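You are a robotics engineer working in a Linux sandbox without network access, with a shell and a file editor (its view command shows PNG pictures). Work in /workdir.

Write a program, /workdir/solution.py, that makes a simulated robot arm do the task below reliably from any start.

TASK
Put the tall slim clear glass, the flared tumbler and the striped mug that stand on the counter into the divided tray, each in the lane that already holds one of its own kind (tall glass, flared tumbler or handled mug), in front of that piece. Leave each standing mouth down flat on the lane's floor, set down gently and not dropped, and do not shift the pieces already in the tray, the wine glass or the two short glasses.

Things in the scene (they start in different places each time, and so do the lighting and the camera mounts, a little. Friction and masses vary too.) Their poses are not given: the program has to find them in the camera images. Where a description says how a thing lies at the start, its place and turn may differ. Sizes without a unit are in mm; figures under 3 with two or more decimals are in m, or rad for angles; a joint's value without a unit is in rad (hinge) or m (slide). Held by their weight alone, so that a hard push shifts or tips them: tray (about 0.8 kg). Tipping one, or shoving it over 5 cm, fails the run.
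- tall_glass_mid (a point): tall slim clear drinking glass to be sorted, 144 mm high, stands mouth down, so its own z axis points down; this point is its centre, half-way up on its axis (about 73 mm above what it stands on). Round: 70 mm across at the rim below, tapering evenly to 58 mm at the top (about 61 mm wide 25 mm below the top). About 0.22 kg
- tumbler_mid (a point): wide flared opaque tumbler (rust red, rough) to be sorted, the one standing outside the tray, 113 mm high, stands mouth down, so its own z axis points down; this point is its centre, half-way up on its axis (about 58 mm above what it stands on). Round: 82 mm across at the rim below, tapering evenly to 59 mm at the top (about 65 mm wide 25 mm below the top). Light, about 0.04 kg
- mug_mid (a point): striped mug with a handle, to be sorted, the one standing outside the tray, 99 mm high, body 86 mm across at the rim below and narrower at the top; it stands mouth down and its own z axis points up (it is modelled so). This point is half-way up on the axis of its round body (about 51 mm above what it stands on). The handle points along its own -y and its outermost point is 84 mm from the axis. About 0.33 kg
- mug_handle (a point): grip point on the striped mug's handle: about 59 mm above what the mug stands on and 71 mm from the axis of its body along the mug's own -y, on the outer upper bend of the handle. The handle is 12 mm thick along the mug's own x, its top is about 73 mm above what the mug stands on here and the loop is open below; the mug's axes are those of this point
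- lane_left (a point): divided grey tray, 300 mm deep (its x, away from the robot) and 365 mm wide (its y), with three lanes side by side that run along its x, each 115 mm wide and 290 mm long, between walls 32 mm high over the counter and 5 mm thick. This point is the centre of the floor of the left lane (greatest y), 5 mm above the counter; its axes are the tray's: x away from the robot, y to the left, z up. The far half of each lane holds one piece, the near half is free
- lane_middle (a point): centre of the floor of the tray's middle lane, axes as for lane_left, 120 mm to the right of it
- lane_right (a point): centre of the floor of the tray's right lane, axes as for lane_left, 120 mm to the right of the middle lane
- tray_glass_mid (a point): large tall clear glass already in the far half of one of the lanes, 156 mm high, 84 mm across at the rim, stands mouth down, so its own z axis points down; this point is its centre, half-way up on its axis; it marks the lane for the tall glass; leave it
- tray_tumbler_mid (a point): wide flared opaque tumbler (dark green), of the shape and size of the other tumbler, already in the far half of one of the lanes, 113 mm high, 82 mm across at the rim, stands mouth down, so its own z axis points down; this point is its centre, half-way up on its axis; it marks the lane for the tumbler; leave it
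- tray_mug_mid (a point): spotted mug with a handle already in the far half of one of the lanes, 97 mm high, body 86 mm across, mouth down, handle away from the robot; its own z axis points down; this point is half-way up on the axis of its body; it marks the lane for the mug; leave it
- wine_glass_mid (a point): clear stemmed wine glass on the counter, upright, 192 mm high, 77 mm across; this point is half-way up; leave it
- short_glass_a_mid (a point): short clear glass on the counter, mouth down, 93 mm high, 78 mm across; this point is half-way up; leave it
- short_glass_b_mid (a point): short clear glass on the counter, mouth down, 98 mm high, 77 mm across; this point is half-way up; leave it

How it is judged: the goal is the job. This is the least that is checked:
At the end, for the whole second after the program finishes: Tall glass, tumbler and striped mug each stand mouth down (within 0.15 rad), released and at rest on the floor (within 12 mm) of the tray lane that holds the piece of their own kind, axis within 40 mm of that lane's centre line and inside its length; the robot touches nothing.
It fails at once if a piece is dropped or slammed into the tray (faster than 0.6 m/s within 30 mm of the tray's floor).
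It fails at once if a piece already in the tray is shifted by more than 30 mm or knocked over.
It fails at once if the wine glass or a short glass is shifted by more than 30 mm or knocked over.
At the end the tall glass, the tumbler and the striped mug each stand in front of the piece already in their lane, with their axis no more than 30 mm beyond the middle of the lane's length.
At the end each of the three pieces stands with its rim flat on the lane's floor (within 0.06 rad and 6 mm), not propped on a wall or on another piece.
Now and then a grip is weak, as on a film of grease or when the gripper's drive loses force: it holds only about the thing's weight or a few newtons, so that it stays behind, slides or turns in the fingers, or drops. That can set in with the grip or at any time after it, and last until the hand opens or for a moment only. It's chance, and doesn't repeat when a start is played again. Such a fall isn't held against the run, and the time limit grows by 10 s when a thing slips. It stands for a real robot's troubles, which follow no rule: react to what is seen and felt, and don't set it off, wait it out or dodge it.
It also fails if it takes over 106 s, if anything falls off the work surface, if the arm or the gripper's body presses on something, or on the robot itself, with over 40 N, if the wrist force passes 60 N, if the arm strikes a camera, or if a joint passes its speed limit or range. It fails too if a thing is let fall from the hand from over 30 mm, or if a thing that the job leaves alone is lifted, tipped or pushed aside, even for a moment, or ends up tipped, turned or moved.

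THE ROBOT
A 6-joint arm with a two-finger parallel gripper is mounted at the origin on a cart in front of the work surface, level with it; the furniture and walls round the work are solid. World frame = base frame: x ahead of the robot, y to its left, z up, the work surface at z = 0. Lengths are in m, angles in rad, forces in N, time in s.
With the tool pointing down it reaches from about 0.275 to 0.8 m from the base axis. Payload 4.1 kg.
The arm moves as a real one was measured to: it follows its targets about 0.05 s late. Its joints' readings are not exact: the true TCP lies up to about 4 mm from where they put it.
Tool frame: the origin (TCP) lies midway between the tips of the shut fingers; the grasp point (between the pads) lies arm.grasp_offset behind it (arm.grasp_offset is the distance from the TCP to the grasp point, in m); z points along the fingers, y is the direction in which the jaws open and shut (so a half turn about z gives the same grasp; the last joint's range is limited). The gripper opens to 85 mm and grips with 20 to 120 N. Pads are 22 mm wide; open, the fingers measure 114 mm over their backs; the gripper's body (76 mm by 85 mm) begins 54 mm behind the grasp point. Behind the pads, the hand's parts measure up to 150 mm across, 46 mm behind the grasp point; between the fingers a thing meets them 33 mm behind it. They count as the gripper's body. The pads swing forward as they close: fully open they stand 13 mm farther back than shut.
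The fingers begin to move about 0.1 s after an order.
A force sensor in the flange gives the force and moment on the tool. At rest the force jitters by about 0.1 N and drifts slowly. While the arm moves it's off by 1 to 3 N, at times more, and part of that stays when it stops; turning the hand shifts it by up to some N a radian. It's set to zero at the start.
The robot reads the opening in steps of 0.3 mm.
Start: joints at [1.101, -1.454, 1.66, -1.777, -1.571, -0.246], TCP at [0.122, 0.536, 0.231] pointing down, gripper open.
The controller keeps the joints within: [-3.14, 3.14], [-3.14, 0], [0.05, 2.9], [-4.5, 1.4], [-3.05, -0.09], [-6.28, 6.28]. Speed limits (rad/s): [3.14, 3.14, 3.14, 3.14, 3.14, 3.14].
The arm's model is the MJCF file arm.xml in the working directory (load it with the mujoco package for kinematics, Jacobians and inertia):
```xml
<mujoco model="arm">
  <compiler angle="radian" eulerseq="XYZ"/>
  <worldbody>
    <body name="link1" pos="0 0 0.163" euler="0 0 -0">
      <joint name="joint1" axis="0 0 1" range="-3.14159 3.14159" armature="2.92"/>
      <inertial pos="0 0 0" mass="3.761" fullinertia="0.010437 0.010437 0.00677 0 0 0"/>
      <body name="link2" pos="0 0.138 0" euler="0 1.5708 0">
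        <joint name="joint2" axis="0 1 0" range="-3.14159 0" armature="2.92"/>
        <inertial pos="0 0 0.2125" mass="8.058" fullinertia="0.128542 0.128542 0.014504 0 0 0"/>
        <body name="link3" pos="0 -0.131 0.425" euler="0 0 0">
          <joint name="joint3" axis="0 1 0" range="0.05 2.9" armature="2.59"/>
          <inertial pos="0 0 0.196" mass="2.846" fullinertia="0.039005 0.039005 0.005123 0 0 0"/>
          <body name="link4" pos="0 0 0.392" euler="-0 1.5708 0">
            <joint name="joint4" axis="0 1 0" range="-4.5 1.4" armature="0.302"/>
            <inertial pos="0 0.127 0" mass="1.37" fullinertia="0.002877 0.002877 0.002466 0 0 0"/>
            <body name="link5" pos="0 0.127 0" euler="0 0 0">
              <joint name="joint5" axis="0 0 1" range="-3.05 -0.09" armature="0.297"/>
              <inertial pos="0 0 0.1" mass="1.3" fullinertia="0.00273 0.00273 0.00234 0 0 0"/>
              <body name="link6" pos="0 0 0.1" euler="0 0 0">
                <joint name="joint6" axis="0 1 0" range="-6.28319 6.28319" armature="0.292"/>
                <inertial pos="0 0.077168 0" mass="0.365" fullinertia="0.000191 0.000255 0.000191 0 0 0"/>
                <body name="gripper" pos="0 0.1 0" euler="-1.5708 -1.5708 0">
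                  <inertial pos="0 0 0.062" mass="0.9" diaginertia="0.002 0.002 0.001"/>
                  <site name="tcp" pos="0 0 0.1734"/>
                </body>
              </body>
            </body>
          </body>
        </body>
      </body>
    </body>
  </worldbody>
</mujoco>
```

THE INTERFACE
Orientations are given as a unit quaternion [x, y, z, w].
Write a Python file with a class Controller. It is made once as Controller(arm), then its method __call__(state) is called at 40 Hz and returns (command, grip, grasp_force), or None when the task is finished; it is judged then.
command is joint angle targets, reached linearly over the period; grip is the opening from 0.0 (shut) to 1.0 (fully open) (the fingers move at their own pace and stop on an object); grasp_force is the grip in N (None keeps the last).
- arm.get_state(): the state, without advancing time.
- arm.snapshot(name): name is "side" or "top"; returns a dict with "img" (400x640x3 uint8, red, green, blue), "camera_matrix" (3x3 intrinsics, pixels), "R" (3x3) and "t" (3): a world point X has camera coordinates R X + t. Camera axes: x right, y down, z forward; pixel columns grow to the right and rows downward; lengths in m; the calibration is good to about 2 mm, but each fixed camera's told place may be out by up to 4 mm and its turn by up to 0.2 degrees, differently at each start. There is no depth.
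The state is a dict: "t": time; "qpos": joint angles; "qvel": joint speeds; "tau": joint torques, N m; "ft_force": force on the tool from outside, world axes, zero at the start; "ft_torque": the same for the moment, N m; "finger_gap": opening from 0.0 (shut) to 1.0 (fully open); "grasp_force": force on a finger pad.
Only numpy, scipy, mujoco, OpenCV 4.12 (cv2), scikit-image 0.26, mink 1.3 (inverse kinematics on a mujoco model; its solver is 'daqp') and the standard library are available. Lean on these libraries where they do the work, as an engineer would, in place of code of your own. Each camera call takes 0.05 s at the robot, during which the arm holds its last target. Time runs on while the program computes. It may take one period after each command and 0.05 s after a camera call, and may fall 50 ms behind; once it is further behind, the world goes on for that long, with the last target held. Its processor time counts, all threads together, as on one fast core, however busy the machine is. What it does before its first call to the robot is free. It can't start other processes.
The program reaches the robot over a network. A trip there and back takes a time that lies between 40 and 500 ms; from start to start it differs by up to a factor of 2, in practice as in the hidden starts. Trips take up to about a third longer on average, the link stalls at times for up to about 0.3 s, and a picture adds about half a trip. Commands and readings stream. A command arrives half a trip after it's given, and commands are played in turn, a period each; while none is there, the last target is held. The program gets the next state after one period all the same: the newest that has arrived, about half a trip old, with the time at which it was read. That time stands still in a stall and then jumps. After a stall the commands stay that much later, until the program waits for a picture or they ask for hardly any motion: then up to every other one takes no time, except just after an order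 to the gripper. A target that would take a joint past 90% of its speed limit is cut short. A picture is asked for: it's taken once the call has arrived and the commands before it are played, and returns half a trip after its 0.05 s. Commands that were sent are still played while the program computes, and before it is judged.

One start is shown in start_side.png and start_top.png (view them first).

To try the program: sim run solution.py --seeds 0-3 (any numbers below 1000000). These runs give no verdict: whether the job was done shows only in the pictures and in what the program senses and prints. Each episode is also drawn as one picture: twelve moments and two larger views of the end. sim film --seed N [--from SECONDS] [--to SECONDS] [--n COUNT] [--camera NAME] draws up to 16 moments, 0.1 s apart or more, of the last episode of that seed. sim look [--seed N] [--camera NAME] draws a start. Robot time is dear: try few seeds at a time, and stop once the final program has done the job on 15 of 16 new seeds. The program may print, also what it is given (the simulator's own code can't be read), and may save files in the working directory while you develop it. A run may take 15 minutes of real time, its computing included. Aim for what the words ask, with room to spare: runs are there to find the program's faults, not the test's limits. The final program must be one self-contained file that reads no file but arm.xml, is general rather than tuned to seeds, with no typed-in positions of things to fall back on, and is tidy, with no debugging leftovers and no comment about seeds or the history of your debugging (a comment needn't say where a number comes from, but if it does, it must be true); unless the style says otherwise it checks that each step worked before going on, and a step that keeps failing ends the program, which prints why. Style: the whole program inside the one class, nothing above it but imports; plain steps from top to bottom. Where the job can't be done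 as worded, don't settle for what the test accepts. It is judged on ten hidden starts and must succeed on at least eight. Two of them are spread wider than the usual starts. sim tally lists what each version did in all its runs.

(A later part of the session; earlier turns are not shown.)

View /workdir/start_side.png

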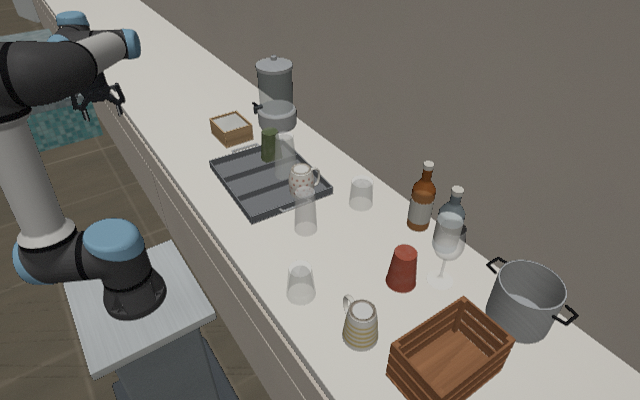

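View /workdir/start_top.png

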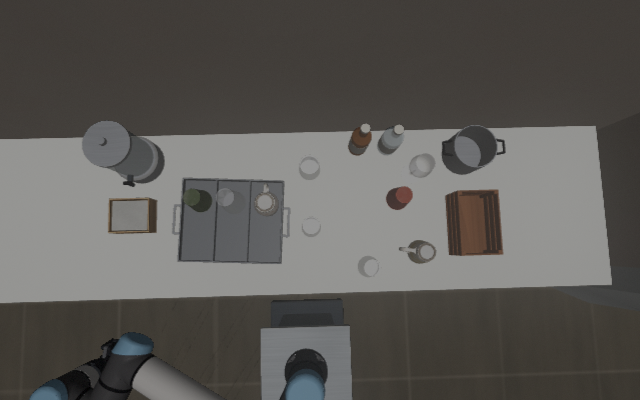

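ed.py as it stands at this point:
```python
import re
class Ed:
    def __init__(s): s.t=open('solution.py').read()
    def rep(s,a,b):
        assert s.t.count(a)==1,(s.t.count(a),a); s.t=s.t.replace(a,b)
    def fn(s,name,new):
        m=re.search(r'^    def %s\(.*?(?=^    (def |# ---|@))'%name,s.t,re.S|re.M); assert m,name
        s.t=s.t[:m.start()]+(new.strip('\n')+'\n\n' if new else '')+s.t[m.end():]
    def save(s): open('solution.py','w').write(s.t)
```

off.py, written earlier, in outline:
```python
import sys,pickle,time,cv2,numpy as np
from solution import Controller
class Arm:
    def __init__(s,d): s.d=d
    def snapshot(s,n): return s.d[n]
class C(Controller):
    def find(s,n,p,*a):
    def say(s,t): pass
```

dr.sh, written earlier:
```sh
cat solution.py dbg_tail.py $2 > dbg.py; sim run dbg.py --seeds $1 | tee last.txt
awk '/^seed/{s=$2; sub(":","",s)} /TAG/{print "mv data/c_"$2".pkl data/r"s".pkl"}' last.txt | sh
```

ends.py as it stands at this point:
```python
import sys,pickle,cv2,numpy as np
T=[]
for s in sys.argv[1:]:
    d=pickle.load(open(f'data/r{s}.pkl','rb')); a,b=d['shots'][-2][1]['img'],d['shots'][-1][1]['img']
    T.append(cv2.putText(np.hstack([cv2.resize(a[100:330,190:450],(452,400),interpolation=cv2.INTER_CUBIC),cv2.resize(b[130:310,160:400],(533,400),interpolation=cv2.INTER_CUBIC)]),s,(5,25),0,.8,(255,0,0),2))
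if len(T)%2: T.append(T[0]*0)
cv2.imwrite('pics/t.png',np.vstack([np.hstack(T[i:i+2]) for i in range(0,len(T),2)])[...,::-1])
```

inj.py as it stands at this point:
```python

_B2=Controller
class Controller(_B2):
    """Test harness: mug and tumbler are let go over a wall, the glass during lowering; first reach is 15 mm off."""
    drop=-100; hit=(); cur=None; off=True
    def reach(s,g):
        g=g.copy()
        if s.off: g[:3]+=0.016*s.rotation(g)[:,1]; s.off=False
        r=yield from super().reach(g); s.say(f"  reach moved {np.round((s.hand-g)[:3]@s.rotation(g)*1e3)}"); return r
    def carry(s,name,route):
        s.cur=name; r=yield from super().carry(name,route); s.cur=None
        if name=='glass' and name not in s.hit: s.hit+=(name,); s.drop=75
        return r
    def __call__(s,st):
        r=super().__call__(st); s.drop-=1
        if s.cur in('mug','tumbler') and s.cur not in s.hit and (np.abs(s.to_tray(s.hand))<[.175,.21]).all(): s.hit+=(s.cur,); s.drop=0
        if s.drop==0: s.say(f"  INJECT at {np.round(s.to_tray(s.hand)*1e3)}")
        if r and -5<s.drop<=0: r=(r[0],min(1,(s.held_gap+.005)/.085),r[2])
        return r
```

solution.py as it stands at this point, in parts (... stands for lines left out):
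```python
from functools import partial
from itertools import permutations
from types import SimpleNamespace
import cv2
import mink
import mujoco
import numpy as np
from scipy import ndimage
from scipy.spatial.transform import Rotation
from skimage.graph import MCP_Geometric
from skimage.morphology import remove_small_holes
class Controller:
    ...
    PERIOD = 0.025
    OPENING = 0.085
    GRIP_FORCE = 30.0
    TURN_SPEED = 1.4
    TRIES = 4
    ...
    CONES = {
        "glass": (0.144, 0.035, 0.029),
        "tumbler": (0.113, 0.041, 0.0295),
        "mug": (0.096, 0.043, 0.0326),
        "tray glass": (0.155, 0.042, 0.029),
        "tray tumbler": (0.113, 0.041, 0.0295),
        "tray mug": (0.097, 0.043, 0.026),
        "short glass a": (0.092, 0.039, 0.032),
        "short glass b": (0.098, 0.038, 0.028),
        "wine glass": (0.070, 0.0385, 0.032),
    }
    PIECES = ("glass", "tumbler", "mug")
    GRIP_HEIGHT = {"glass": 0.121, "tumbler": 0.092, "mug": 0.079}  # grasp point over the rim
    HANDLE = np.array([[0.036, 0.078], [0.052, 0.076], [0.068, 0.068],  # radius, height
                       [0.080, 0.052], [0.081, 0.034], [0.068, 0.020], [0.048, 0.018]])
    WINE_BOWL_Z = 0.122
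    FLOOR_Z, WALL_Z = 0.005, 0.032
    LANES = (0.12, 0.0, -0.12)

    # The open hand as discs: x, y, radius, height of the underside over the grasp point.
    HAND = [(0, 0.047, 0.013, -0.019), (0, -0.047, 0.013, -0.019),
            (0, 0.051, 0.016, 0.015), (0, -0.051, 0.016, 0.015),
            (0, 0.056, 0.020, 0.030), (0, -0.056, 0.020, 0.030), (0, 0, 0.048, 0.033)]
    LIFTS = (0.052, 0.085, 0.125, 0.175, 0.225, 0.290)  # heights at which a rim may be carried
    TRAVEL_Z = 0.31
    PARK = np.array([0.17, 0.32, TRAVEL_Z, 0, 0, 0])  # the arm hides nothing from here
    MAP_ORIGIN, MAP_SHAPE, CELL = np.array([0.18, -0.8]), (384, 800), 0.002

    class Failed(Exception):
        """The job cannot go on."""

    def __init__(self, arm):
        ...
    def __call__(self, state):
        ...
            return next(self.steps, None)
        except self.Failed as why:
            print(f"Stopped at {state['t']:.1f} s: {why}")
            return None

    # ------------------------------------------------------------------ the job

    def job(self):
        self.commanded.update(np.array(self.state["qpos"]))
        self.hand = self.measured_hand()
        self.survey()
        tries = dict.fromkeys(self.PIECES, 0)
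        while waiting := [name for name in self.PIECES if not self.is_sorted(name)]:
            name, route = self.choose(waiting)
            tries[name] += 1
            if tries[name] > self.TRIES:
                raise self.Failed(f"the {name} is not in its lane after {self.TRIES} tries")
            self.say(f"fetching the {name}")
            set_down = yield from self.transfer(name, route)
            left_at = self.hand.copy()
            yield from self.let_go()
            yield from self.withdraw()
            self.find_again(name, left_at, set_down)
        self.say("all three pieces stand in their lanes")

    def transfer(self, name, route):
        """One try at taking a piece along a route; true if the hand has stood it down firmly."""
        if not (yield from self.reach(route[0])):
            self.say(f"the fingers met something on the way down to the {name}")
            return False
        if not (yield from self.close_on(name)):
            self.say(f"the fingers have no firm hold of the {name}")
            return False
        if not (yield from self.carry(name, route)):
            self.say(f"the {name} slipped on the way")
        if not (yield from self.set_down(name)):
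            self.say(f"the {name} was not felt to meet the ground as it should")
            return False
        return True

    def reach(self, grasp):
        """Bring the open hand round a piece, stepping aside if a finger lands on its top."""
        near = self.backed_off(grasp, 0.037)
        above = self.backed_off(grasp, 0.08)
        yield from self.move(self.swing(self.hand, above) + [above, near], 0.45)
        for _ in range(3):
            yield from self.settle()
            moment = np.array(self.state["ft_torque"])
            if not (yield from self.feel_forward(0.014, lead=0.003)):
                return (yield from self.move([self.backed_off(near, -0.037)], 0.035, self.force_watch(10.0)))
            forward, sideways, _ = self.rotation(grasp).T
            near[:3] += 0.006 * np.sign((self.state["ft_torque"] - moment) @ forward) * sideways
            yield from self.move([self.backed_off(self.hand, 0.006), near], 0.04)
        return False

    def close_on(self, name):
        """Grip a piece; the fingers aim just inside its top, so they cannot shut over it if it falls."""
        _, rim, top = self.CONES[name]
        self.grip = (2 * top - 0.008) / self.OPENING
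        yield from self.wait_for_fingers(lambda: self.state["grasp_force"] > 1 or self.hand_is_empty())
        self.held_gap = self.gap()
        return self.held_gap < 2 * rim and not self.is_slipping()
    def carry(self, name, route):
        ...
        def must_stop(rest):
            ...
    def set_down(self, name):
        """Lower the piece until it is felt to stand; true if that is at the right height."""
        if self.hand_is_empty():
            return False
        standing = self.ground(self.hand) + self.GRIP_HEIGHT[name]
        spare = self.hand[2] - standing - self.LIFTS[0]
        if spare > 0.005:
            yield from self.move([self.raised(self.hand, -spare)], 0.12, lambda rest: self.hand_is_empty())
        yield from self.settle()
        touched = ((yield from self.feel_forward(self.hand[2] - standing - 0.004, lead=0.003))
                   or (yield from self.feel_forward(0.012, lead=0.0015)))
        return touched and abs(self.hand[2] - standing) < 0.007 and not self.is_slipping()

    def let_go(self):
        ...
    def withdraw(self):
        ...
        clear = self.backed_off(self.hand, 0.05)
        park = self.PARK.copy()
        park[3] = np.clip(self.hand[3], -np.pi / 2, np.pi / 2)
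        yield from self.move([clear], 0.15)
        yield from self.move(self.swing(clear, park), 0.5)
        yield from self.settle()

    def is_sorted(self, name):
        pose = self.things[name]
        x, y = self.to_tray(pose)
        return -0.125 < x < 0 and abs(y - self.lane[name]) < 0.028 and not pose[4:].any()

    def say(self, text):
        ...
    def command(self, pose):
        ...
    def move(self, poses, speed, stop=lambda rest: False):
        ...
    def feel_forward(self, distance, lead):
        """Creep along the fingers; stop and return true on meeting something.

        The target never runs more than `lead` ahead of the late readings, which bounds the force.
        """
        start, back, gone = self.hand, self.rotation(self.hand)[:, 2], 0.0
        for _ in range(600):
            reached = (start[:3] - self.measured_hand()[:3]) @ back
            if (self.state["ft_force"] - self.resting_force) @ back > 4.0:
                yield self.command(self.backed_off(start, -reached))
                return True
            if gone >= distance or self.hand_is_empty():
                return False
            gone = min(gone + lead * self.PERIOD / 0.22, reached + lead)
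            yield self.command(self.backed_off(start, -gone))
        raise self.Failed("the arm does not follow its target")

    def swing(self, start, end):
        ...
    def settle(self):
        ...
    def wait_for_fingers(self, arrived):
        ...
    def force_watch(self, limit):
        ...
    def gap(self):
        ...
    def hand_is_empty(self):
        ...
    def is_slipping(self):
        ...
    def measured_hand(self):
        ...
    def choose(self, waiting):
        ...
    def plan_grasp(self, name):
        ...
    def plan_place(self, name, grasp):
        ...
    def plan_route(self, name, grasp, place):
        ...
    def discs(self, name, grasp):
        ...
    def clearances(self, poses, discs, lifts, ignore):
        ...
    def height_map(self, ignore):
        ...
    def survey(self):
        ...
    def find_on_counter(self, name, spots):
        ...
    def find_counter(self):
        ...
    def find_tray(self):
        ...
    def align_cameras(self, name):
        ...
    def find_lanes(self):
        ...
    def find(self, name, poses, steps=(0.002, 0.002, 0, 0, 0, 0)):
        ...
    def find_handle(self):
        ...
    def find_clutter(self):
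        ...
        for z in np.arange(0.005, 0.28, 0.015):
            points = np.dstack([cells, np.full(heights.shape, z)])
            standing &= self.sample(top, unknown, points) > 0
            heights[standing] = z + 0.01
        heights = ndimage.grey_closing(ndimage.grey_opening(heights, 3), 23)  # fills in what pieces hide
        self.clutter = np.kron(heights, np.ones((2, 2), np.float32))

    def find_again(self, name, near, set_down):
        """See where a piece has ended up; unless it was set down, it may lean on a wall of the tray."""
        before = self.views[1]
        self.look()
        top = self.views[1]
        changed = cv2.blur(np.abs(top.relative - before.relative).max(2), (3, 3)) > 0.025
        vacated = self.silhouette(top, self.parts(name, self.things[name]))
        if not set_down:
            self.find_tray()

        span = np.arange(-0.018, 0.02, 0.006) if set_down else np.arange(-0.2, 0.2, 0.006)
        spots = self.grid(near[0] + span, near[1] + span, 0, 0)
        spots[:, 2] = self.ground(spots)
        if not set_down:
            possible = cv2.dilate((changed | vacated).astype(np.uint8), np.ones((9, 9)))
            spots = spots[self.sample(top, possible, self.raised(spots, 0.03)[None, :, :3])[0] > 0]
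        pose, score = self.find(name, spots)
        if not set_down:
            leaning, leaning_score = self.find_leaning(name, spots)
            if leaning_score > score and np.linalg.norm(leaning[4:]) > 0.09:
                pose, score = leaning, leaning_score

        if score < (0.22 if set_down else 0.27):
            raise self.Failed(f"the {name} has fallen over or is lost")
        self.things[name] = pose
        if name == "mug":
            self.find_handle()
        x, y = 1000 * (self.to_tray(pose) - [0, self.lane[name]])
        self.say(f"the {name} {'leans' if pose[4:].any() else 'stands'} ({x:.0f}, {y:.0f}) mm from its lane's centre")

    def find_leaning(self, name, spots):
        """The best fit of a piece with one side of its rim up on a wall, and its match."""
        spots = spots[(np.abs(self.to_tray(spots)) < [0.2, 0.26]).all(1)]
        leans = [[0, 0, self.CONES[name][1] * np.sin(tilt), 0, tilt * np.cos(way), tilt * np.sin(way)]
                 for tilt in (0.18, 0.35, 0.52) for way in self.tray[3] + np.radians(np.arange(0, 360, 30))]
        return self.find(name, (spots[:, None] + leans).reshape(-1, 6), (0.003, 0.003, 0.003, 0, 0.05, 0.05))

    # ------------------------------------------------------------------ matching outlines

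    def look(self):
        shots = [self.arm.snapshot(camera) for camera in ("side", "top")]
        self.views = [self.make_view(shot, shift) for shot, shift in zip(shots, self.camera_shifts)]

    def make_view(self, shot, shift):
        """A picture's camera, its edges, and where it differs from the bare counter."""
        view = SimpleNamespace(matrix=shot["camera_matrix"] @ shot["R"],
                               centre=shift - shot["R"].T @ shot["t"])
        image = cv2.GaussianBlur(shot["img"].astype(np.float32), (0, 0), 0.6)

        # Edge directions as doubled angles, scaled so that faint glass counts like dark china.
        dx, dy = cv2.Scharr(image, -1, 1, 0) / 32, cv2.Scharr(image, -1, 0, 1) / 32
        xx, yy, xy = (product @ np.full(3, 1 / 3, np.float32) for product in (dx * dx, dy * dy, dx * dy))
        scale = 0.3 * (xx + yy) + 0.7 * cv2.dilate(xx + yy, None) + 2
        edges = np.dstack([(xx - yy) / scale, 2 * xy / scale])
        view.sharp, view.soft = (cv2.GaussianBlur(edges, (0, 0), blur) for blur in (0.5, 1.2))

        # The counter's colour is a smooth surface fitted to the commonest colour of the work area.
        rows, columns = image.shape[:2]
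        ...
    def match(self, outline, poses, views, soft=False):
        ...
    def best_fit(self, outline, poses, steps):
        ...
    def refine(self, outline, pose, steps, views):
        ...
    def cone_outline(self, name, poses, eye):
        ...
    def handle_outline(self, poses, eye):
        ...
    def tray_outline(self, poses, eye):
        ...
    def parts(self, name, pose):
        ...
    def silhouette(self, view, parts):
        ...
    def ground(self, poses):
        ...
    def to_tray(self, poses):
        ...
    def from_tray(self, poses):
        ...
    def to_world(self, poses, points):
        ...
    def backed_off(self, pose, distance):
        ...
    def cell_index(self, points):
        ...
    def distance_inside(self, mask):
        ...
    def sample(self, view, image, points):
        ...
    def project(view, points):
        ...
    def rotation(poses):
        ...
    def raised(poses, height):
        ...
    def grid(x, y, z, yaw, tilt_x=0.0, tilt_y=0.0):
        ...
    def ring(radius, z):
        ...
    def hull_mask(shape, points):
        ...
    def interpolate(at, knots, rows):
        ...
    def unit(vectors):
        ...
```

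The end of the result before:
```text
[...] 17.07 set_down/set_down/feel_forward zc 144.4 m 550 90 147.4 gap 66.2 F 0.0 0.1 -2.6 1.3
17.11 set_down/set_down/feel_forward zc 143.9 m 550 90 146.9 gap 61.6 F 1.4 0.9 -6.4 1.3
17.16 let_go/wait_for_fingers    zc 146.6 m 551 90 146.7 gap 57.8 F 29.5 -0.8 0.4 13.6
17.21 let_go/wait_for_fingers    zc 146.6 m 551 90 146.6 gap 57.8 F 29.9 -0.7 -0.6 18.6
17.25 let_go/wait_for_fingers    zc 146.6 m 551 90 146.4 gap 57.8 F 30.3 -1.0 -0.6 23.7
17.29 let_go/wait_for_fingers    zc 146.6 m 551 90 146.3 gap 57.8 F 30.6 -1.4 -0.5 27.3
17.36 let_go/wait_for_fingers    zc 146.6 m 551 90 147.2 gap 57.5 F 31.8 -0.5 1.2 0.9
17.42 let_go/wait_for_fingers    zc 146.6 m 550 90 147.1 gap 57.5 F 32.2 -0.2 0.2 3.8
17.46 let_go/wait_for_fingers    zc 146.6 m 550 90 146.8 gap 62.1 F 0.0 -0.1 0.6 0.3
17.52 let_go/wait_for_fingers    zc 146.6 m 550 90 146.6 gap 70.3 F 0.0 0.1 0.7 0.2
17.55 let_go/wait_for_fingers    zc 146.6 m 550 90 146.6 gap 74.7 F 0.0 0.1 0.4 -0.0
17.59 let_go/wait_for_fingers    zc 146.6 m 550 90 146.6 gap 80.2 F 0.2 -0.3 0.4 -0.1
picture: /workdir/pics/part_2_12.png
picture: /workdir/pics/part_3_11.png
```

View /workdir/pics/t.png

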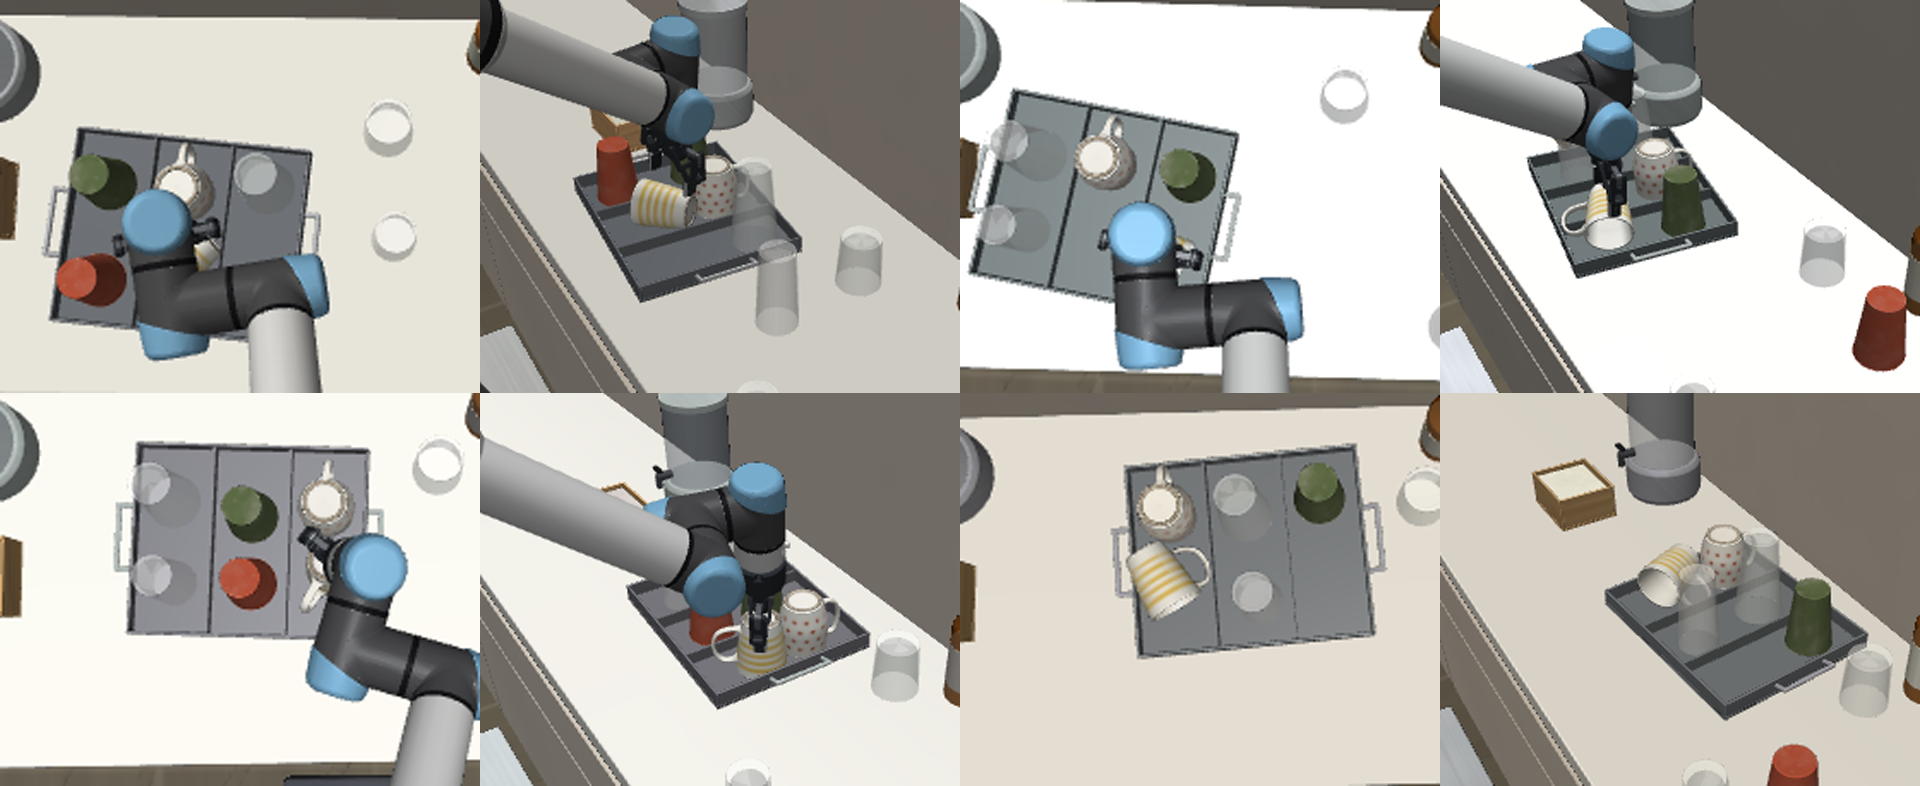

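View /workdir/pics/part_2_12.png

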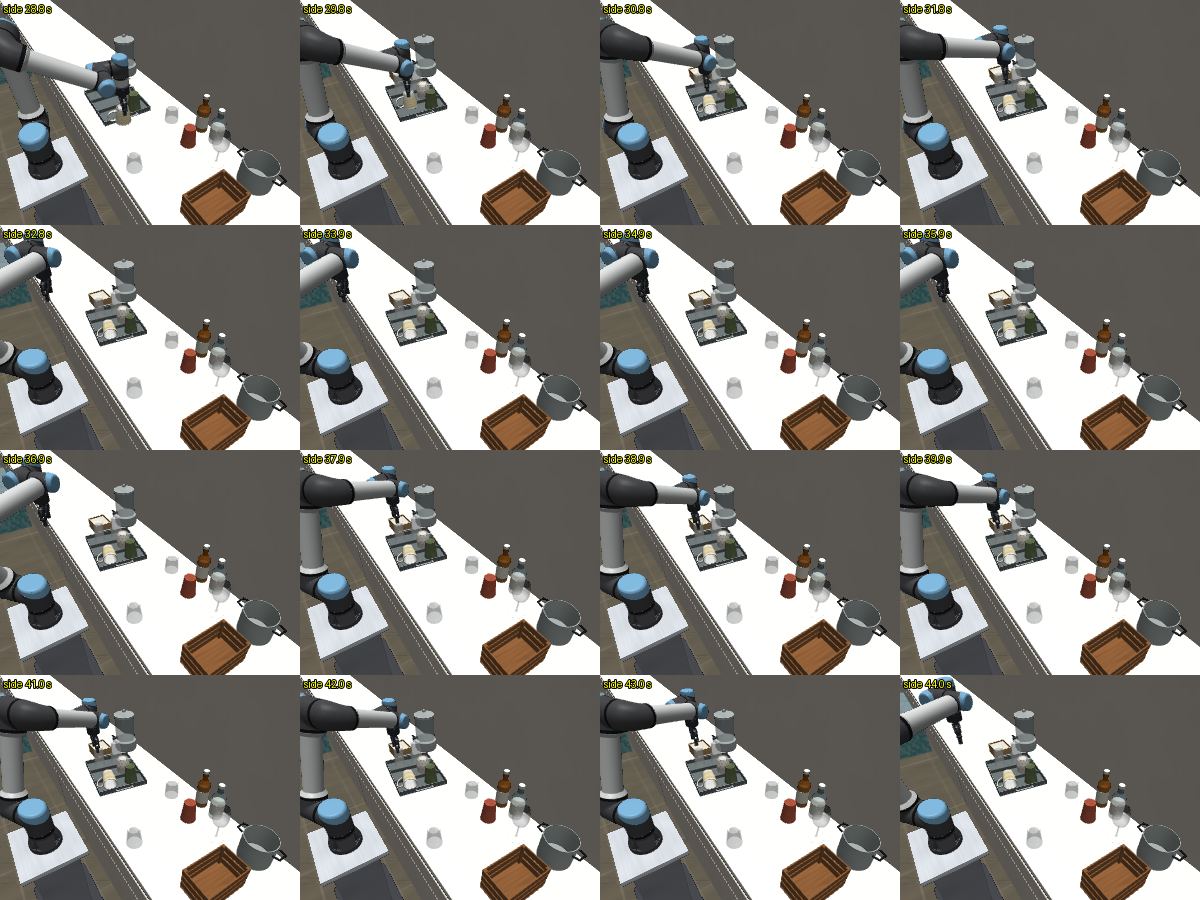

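```bash
cd /workdir; cat > e6.py <<'E'
from ed import Ed
e=Ed()
e.rep('''    LIFTS = (0.052, 0.085, 0.125, 0.175, 0.225, 0.290)  # heights at which a rim may be carried
''','''    # Heights at which a rim is carried; at the lowest, a piece that has slid still clears the walls.
    LIFTS = (0.066, 0.095, 0.13, 0.175, 0.225, 0.29)
''')
e.fn('job','''
    def job(self):
        self.commanded.update(np.array(self.state["qpos"]))
        self.hand = self.measured_hand()
        self.survey()
        tries_left = dict.fromkeys(self.PIECES, self.TRIES)
        while tries_left:
            name, route = self.choose(tries_left)
            self.say(f"fetching the {name}")
            set_down = yield from self.transfer(name, route)
            left_at = self.hand.copy()
            yield from self.let_go()
            yield from self.withdraw()
            self.find_again(name, left_at, set_down)
            tries_left[name] -= 1
            # A mug that came down by itself may have its handle on a wall, so it is placed again.
            if self.stands_in_lane(name) and (set_down or name != "mug"):
                del tries_left[name]
            elif not tries_left[name]:
                raise self.Failed(f"the {name} is not in its lane after {self.TRIES} tries")
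        for name in self.PIECES:
            self.find_standing(name, self.things[name])
            if not self.stands_in_lane(name):
                raise self.Failed(f"the {name} has been pushed out of its place")
        self.say("all three pieces stand in their lanes")
''')
e.rep("def is_sorted(","def stands_in_lane(")
e.fn('reach','''
    def reach(self, grasp):
        """Bring the open hand round a piece, stepping aside if a finger lands on it."""
        above, near = self.backed_off(grasp, 0.08), self.backed_off(grasp, 0.037)
        forward, sideways, back = self.rotation(grasp).T
        yield from self.move(self.swing(self.hand, above) + [above, near], 0.45)
        for _ in range(3):
            yield from self.settle()
            moment = np.array(self.state["ft_torque"])
            yield from self.feel_forward((self.hand - grasp)[:3] @ back, lead=0.003)
            if (self.hand - grasp)[:3] @ back < 0.004:
                return True
            clear = self.backed_off(self.hand, 0.006)
            step = 0.005 * np.sign((self.state["ft_torque"] - moment) @ forward) * sideways
            yield from self.move([clear, clear + np.r_[step, 0, 0, 0]], 0.04)
        return False
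''')
e.rep("spare = self.hand[2] - standing - self.LIFTS[0]","spare = self.hand[2] - standing - 0.04")
e.rep("gone = min(gone + lead * self.PERIOD / 0.22, reached + lead)","gone = min(gone + lead * self.PERIOD / 0.2, reached + lead, distance)")
e.rep("[self.raised(self.hand, -spare)], 0.12,","[self.raised(self.hand, -spare)], 0.1,")
e.fn('find_again','''
    def find_again(self, name, near, set_down):
        """See where a piece has ended up after the hand left it."""
        before = self.views[1]
        self.look()
        if set_down:
            self.find_standing(name, near)
        else:
            self.find_tray()
            self.find_loose(name, near, before)
        pose = self.things[name]
        x, y = 1000 * (self.to_tray(pose) - [0, self.lane[name]])
        stance = "leans" if pose[4:].any() else "stands"
        self.say(f"the {name} {stance} ({x:.0f}, {y:.0f}) mm from its lane's centre")
        if name == "mug":
            self.find_handle()

    def find_standing(self, name, near):
        span = np.linspace(-0.018, 0.018, 7)
        spots = self.grid(near[0] + span, near[1] + span, self.ground(near), 0)
        self.things[name], score = self.find(name, spots)
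        if score < 0.2:
            raise self.Failed(f"the {name} is not standing where it was put")

    def find_loose(self, name, near, before):
        """Fit a piece that may have fallen, where the picture has changed: standing, leaning or lying."""
        top = self.views[1]
        height, rim, _ = self.CONES[name]
        changed = cv2.blur(np.abs(top.relative - before.relative).max(2), (3, 3)) > 0.025
        vacated = self.silhouette(top, self.parts(name, self.things[name]))
        possible = cv2.dilate(np.uint8(changed), np.ones((5, 5))) | vacated

        def plausible(poses):
            axes = self.to_world(poses, np.outer([0.2, 0.6, 1], [0, 0, height]))
            return poses[ndimage.map_coordinates(possible, self.project(top, axes).T[::-1], order=0).all(0)]

        span = np.arange(-0.24, 0.24, 0.007)
        spots = self.grid(near[0] + span, near[1] + span, 0, 0)
        spots[:, 2] = self.ground(spots)
        spots = spots[self.sample(top, cv2.dilate(possible, np.ones((21, 21))), spots[None, :, :3])[0] > 0]
        pose, score = self.find(name, spots)
        leans = [[0, 0, rim * np.sin(tilt), 0, tilt * np.cos(way), tilt * np.sin(way)]
                 for tilt in (0.35, 0.5, 0.7, 1.0, 1.3, 1.65)
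                 for way in self.tray[3] + np.linspace(0, 2 * np.pi, 16, endpoint=False)]
        tilted, tilted_score = self.find(name, plausible((spots[:, None] + leans).reshape(-1, 6)),
                                         (0.003, 0.003, 0.003, 0, 0.05, 0.05))
        # A rim on a wall tilts a piece by 0.3 rad or more; a smaller tilt is only a loose fit.
        if tilted_score > score + 0.03 and np.linalg.norm(tilted[4:]) > 0.27:
            pose, score = tilted, tilted_score
        if score < 0.26 or np.linalg.norm(pose[4:]) > 0.8:
            raise self.Failed(f"the {name} has fallen over or is lost")
        self.things[name] = pose
''')
e.fn('find_leaning','')
e.save()
E
python e6.py; cat > loose.py <<'E'
from off import *
import multiprocessing as mp
def one(s):
    c=load(f'data/r{s}.pkl'); d=c.arm.d; c.survey(); o=''
    hy=c.things['mug'][3]
    for k,ev in enumerate(d['ev']):
        n,near=ev[:2]; c.things=dict(ev[-1]); c.sc=[]
        if n=='mug': exp=c.things['mug'][3]+near[3]-c.plan_grasp('mug')[0][3]
        d['side'],d['top']=d['shots'][2*k+2][1],d['shots'][2*k+3][1]; t=time.process_time()
        try: c.find_again(n,near,False); r=f"{(c.things[n]-near)[:2]*1e3} tilt {c.things[n][4:]}"+(f" yaw err {(c.things[n][3]-exp+np.pi)%(2*np.pi)-np.pi:.2f}" if n=='mug' else '')
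        except c.Failed as e: r=str(e)
        o+=f"{s} {n} {c.sc} {time.process_time()-t:.1f}s {r}\n"
    return o
print(''.join(mp.Pool(4).map(one,[0,1,2,3,4,5,6,7,8,9,10,12,14])))
E
OMP_NUM_THREADS=1 python loose.py
```

```text
0 tumbler ['t:0.58', 't:0.46'] 0.6s [-1.   1.9] tilt [0. 0.]
0 glass ['g:0.41', 'g:0.37'] 0.5s [-0.7 -0.6] tilt [0. 0.]
0 mug ['mug:0.34', 'mug:0.39'] 0.8s [2.5 0.8] tilt [0. 0.] yaw err -0.01
1 glass ['g:0.36', 'g:0.31'] 0.5s [-2.4  2.4] tilt [0. 0.]
1 mug ['mug:0.36', 'mug:0.44'] 0.6s [-3.9  1.3] tilt [0. 0.] yaw err -0.05
1 tumbler ['t:0.69', 't:0.51'] 0.6s [0.1 4.2] tilt [0. 0.]
1 tumbler ['t:0.67', 't:0.51'] 0.6s [-0.5  3.5] tilt [0. 0.]
2 mug ['mug:0.43', 'mug:0.49'] 0.7s [-5.   5.6] tilt [0. 0.] yaw err -0.03
2 glass ['g:0.39', 'g:0.33'] 0.5s [-2.2  7. ] tilt [0. 0.]
2 tumbler ['t:0.65', 't:0.41'] 0.8s [-0.7  7.6] tilt [0. 0.]
3 tumbler ['t:0.57', 't:0.47'] 0.6s [-1.9 -1.8] tilt [0. 0.]
3 glass ['g:0.44', 'g:0.38'] 0.6s [-1.  -2.2] tilt [0. 0.]
3 mug ['mug:0.34', 'mug:0.44'] 0.7s [-3.05 -2.  ] tilt [ 0.305 -0.084] yaw err 0.12
4 glass ['g:0.35', 'g:0.34'] 0.6s [ 0.  -0.4] tilt [0. 0.]
4 mug ['mug:0.35', 'mug:0.44'] 0.7s [-0.7 -3.3] tilt [0. 0.] yaw err -0.08
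4 tumbler ['t:0.63', 't:0.54'] 0.6s [-1.  3.] tilt [0. 0.]
5 tumbler ['t:0.58', 't:0.46'] 0.6s [-1.7  3.3] tilt [0. 0.]
5 glass ['g:0.41', 'g:0.31'] 0.5s [-2.   2.4] tilt [0. 0.]
5 mug ['mug:0.40', 'mug:0.45'] 0.8s [-3.2  4.4] tilt [0. 0.] yaw err -0.03
6 mug ['mug:0.41', 'mug:0.46'] 0.8s [-5.3  -1.45] tilt [ 0.298 -0.118] yaw err 0.32
6 glass ['g:0.33', 'g:0.30'] 0.6s [-1.8  3. ] tilt [0. 0.]
6 tumbler ['t:0.63', 't:0.51'] 0.6s [-2.1  5.4] tilt [0. 0.]
7 mug ['mug:0.41', 'mug:0.46'] 0.7s [-8.2 -1.3] tilt [ 0.267 -0.078] yaw err 0.02
7 tumbler ['t:0.59', 't:0.47'] 0.6s [-3.3  2.3] tilt [0. 0.]
7 glass ['g:0.47', 'g:0.35'] 0.6s [-1.4  6.1] tilt [0. 0.]
8 mug ['mug:0.45', 'mug:0.49'] 0.8s [-2.   -3.05] tilt [ 0.28  -0.123] yaw err 0.07
8 glass ['g:0.41', 'g:0.30'] 0.6s [-2.6 -0.7] tilt [0. 0.]
8 tumbler ['t:0.65', 't:0.53'] 0.7s [-1.4 -0.8] tilt [0. 0.]
9 tumbler ['t:0.61', 't:0.51'] 0.6s [-1.   3.8] tilt [0. 0.]
9 glass ['g:0.36', 'g:0.42'] 0.5s [-4.  -0.5] tilt [0. 0.]
9 mug ['mug:0.51', 'mug:0.46'] 1.0s [-3.2  5.5] tilt [0. 0.] yaw err -0.00
10 glass ['g:0.17', 'g:0.30'] 0.7s [15.2 46. ] tilt [-0.671  0.01 ]
12 glass ['g:0.17', 'g:0.30'] 0.7s the glass has fallen over or is lost
14 glass ['g:0.40', 'g:0.40'] 0.5s [-1.6 -8.3] tilt [0. 0.]
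14 mug ['mug:0.15', 'mug:0.34'] 0.9s the mug has fallen over or is lost
```

```bash
cd /workdir; cat > e7.py <<'E'
from ed import Ed
e=Ed()
e.rep('''        # A rim on a wall tilts a piece by 0.3 rad or more; a smaller tilt is only a loose fit.
        if tilted_score > score + 0.03 and np.linalg.norm(tilted[4:]) > 0.27:
            pose, score = tilted, tilted_score
        if score < 0.26 or np.linalg.norm(pose[4:]) > 0.8:
            raise self.Failed(f"the {name} has fallen over or is lost")
''','''        if tilted_score > score + 0.03:
            if np.linalg.norm(tilted[4:]) > 0.8:
                raise self.Failed(f"the {name} has fallen over")
            edge = self.to_world(tilted, self.ring(rim + 0.003, 0))
            over_wall = self.distance_inside(self.walls == 0).take(self.cell_index(edge)) < 0.004
            if (over_wall & (edge[:, 2] > self.WALL_Z - 0.007)).any():
                pose, score = tilted, tilted_score - 0.05  # a freer fit has to match better
        if score < 0.27:
            raise self.Failed(f"the {name} has fallen over or is lost")
''')
e.save()
E
python e7.py; OMP_NUM_THREADS=1 python loose.py | grep "mug\|^1[0-9]\|^9"
python - <<'E'
t=open('inj.py').read()
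t=t.replace("off=True","off=False")
open('inj.py','w').write(t)
E
sh dr.sh 11-14 inj.py | grep -v "reach moved"
```

```text
0 mug ['mug:0.34', 'mug:0.39'] 0.8s [2.5 0.8] tilt [0. 0.] yaw err -0.01
1 mug ['mug:0.36', 'mug:0.44'] 0.6s [-3.9  1.3] tilt [0. 0.] yaw err -0.05
2 mug ['mug:0.43', 'mug:0.49'] 0.7s [-5.   5.6] tilt [0. 0.] yaw err -0.03
3 mug ['mug:0.34', 'mug:0.44'] 0.8s [-1.7 -1.4] tilt [0. 0.] yaw err -0.02
4 mug ['mug:0.35', 'mug:0.44'] 0.7s [-0.7 -3.3] tilt [0. 0.] yaw err -0.08
5 mug ['mug:0.40', 'mug:0.45'] 0.7s [-3.2  4.4] tilt [0. 0.] yaw err -0.03
6 mug ['mug:0.41', 'mug:0.46'] 0.8s [-5.   2.1] tilt [0. 0.] yaw err 0.04
7 mug ['mug:0.41', 'mug:0.46'] 0.7s [-7.9 -0.2] tilt [0. 0.] yaw err 0.02
8 mug ['mug:0.45', 'mug:0.49'] 0.8s [-2.3  0.2] tilt [0. 0.] yaw err -0.00
9 tumbler ['t:0.61', 't:0.51'] 0.6s [-1.   3.8] tilt [0. 0.]
9 glass ['g:0.36', 'g:0.42'] 0.5s [-4.  -0.5] tilt [0. 0.]
9 mug ['mug:0.51', 'mug:0.46'] 1.0s [-3.2  5.5] tilt [0. 0.] yaw err -0.00
10 glass ['g:0.17', 'g:0.30'] 0.7s the glass has fallen over or is lost
12 glass ['g:0.17', 'g:0.30'] 0.7s the glass has fallen over
14 glass ['g:0.40', 'g:0.40'] 0.5s [-1.6 -8.3] tilt [0. 0.]
14 mug ['mug:0.15', 'mug:0.34'] 1.0s the mug has fallen over
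seed 11: ran (20.18 s, 3.69 s of it while the program computed)
  peaks (forces smoothed over 0.04 s; joint_speed as a share of its limit): {'wrist_N': 8.95, 'joint_speed': 0.36}
  printed:
      0.0 s: fetching the tumbler
     10.6 s:   gap 62.7 F 32.6 ft [-1.6  2.1  6.9]
     13.9 s:   INJECT at [ -98. -209.]
     14.5 s: the tumbler slipped on the way
     14.8 s:   at [ -91. -241.] dz 60.9 gap 50.9
     14.8 s: the tumbler was not felt to meet the ground as it should
            fit 780 [0.418 0.157 0.005 0.    0.    0.   ] 0.22
            fit 9543 [ 0.407  0.122  0.042  0.    -1.387  0.057] 0.62
    Stopped at 17.6 s: the tumbler has fallen over
    TAG 059592
seed 12: ran (35.29 s, 4.87 s of it while the program computed)
  peaks (forces smoothed over 0.04 s; joint_speed as a share of its limit): {'wrist_N': 27.94, 'joint_speed': 0.62}
  printed:
      0.0 s: fetching the glass
      9.4 s:   gap 59.1 F 31.8 ft [-0.   0.1  5.7]
     15.0 s:   INJECT at [-64. 120.]
     15.5 s:   at [-64.   0.] dz 18.5 gap 57.5
     15.5 s: the glass was not felt to meet the ground as it should
            fit 658 [0.462 0.407 0.005 0.    0.    0.   ] 0.3
            fit 3270 [ 0.464  0.407  0.01   0.     0.319 -0.047] 0.26
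     18.3 s: the glass stands (-65, 2) mm from its lane's centre
     18.3 s: fetching the mug
     25.4 s:   gap 69.2 F 30.9 ft [-2.1  2.7  9.8]
     28.8 s:   INJECT at [ -54. -206.]
     29.5 s: the mug slipped on the way
     29.5 s:   at [-62. -92.] dz 61.0 gap 57.2
     29.5 s: the mug was not felt to meet the ground as it should
            fit 2187 [0.443 0.194 0.005 0.    0.    0.   ] 0.27
            fit 17250 [ 0.439  0.14   0.05   0.    -1.422  0.027] 0.47
    Stopped at 32.4 s: the mug has fallen over
    TAG 419218
seed 13: ran (38.19 s, 5.7 s of it while the program computed)
  peaks (forces smoothed over 0.04 s; joint_speed as a share of its limit): {'wrist_N': 29.32, 'joint_speed': 0.35}
  printed:
      0.0 s: fetching the glass
     10.7 s:   gap 59.1 F 32.3 ft [ 2.1 -0.1  4.6]
     17.8 s:   INJECT at [-66. 120.]
     18.4 s:   at [-66.   0.] dz 23.5 gap 56.9
     18.4 s: the glass was not felt to meet the ground as it should
            fit 649 [0.552 0.288 0.005 0.    0.    0.   ] 0.36
            fit 2935 [ 0.552  0.288  0.01   0.     0.254 -0.104] 0.39
     21.4 s: the glass stands (-66, -0) mm from its lane's centre
     21.4 s: fetching the mug
     29.7 s:   gap 69.2 F 31.0 ft [-1.1  1.  12.4]
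     31.4 s:   INJECT at [ -62. -210.]
     32.0 s: the mug slipped on the way
     32.0 s:   at [-46.  -4.] dz 61.0 gap 57.2
     32.0 s: the mug was not felt to meet the ground as it should
            fit 2363 [0.529 0.072 0.005 0.    0.    0.   ] 0.21
            fit 27976 [ 0.544  0.012  0.048  0.    -1.498 -0.087] 0.39
    Stopped at 35.3 s: the mug has fallen over
    TAG 753164
seed 14: ran (39.49 s, 5.47 s of it while the program computed)
  peaks (forces smoothed over 0.04 s; joint_speed as a share of its limit): {'wrist_N': 15.73, 'joint_speed': 0.41}
  printed:
      0.0 s: fetching the glass
     11.0 s:   gap 58.8 F 31.8 ft [-0.3 -1.5  5. ]
     16.7 s:   INJECT at [-76.   0.]
     17.0 s:   at [-76.   0.] dz 20.6 gap 63.8
     17.0 s: the glass was not felt to meet the ground as it should
            fit 758 [0.546 0.089 0.005 0.    0.    0.   ] 0.39
            fit 2373 [ 0.563  0.11   0.013  0.     0.146 -0.128] 0.4
     20.2 s: the glass stands (-80, -1) mm from its lane's centre
     20.2 s: fetching the mug
     28.0 s:   gap 69.0 F 33.3 ft [-1.8  1.2  7.3]
     33.2 s:   INJECT at [-174.  130.]
     33.8 s: the mug slipped on the way
     33.8 s:   at [-93.   2.] dz 61.0 gap 57.2
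     33.8 s: the mug was not felt to meet the ground as it should
            fit 1267 [0.514 0.185 0.005 0.    0.    0.   ] 0.18
            fit 27722 [0.528 0.193 0.05  0.    0.03  1.69 ] 0.36
    Stopped at 36.8 s: the mug has fallen over
    TAG 553898
seed 11 drawn, picture: /workdir/pics/film_55_11.png
seed 12 drawn, picture: /workdir/pics/film_55_12.png
seed 13 drawn, picture: /workdir/pics/film_55_13.png
seed 14 drawn, picture: /workdir/pics/film_55_14.png
4 run
```

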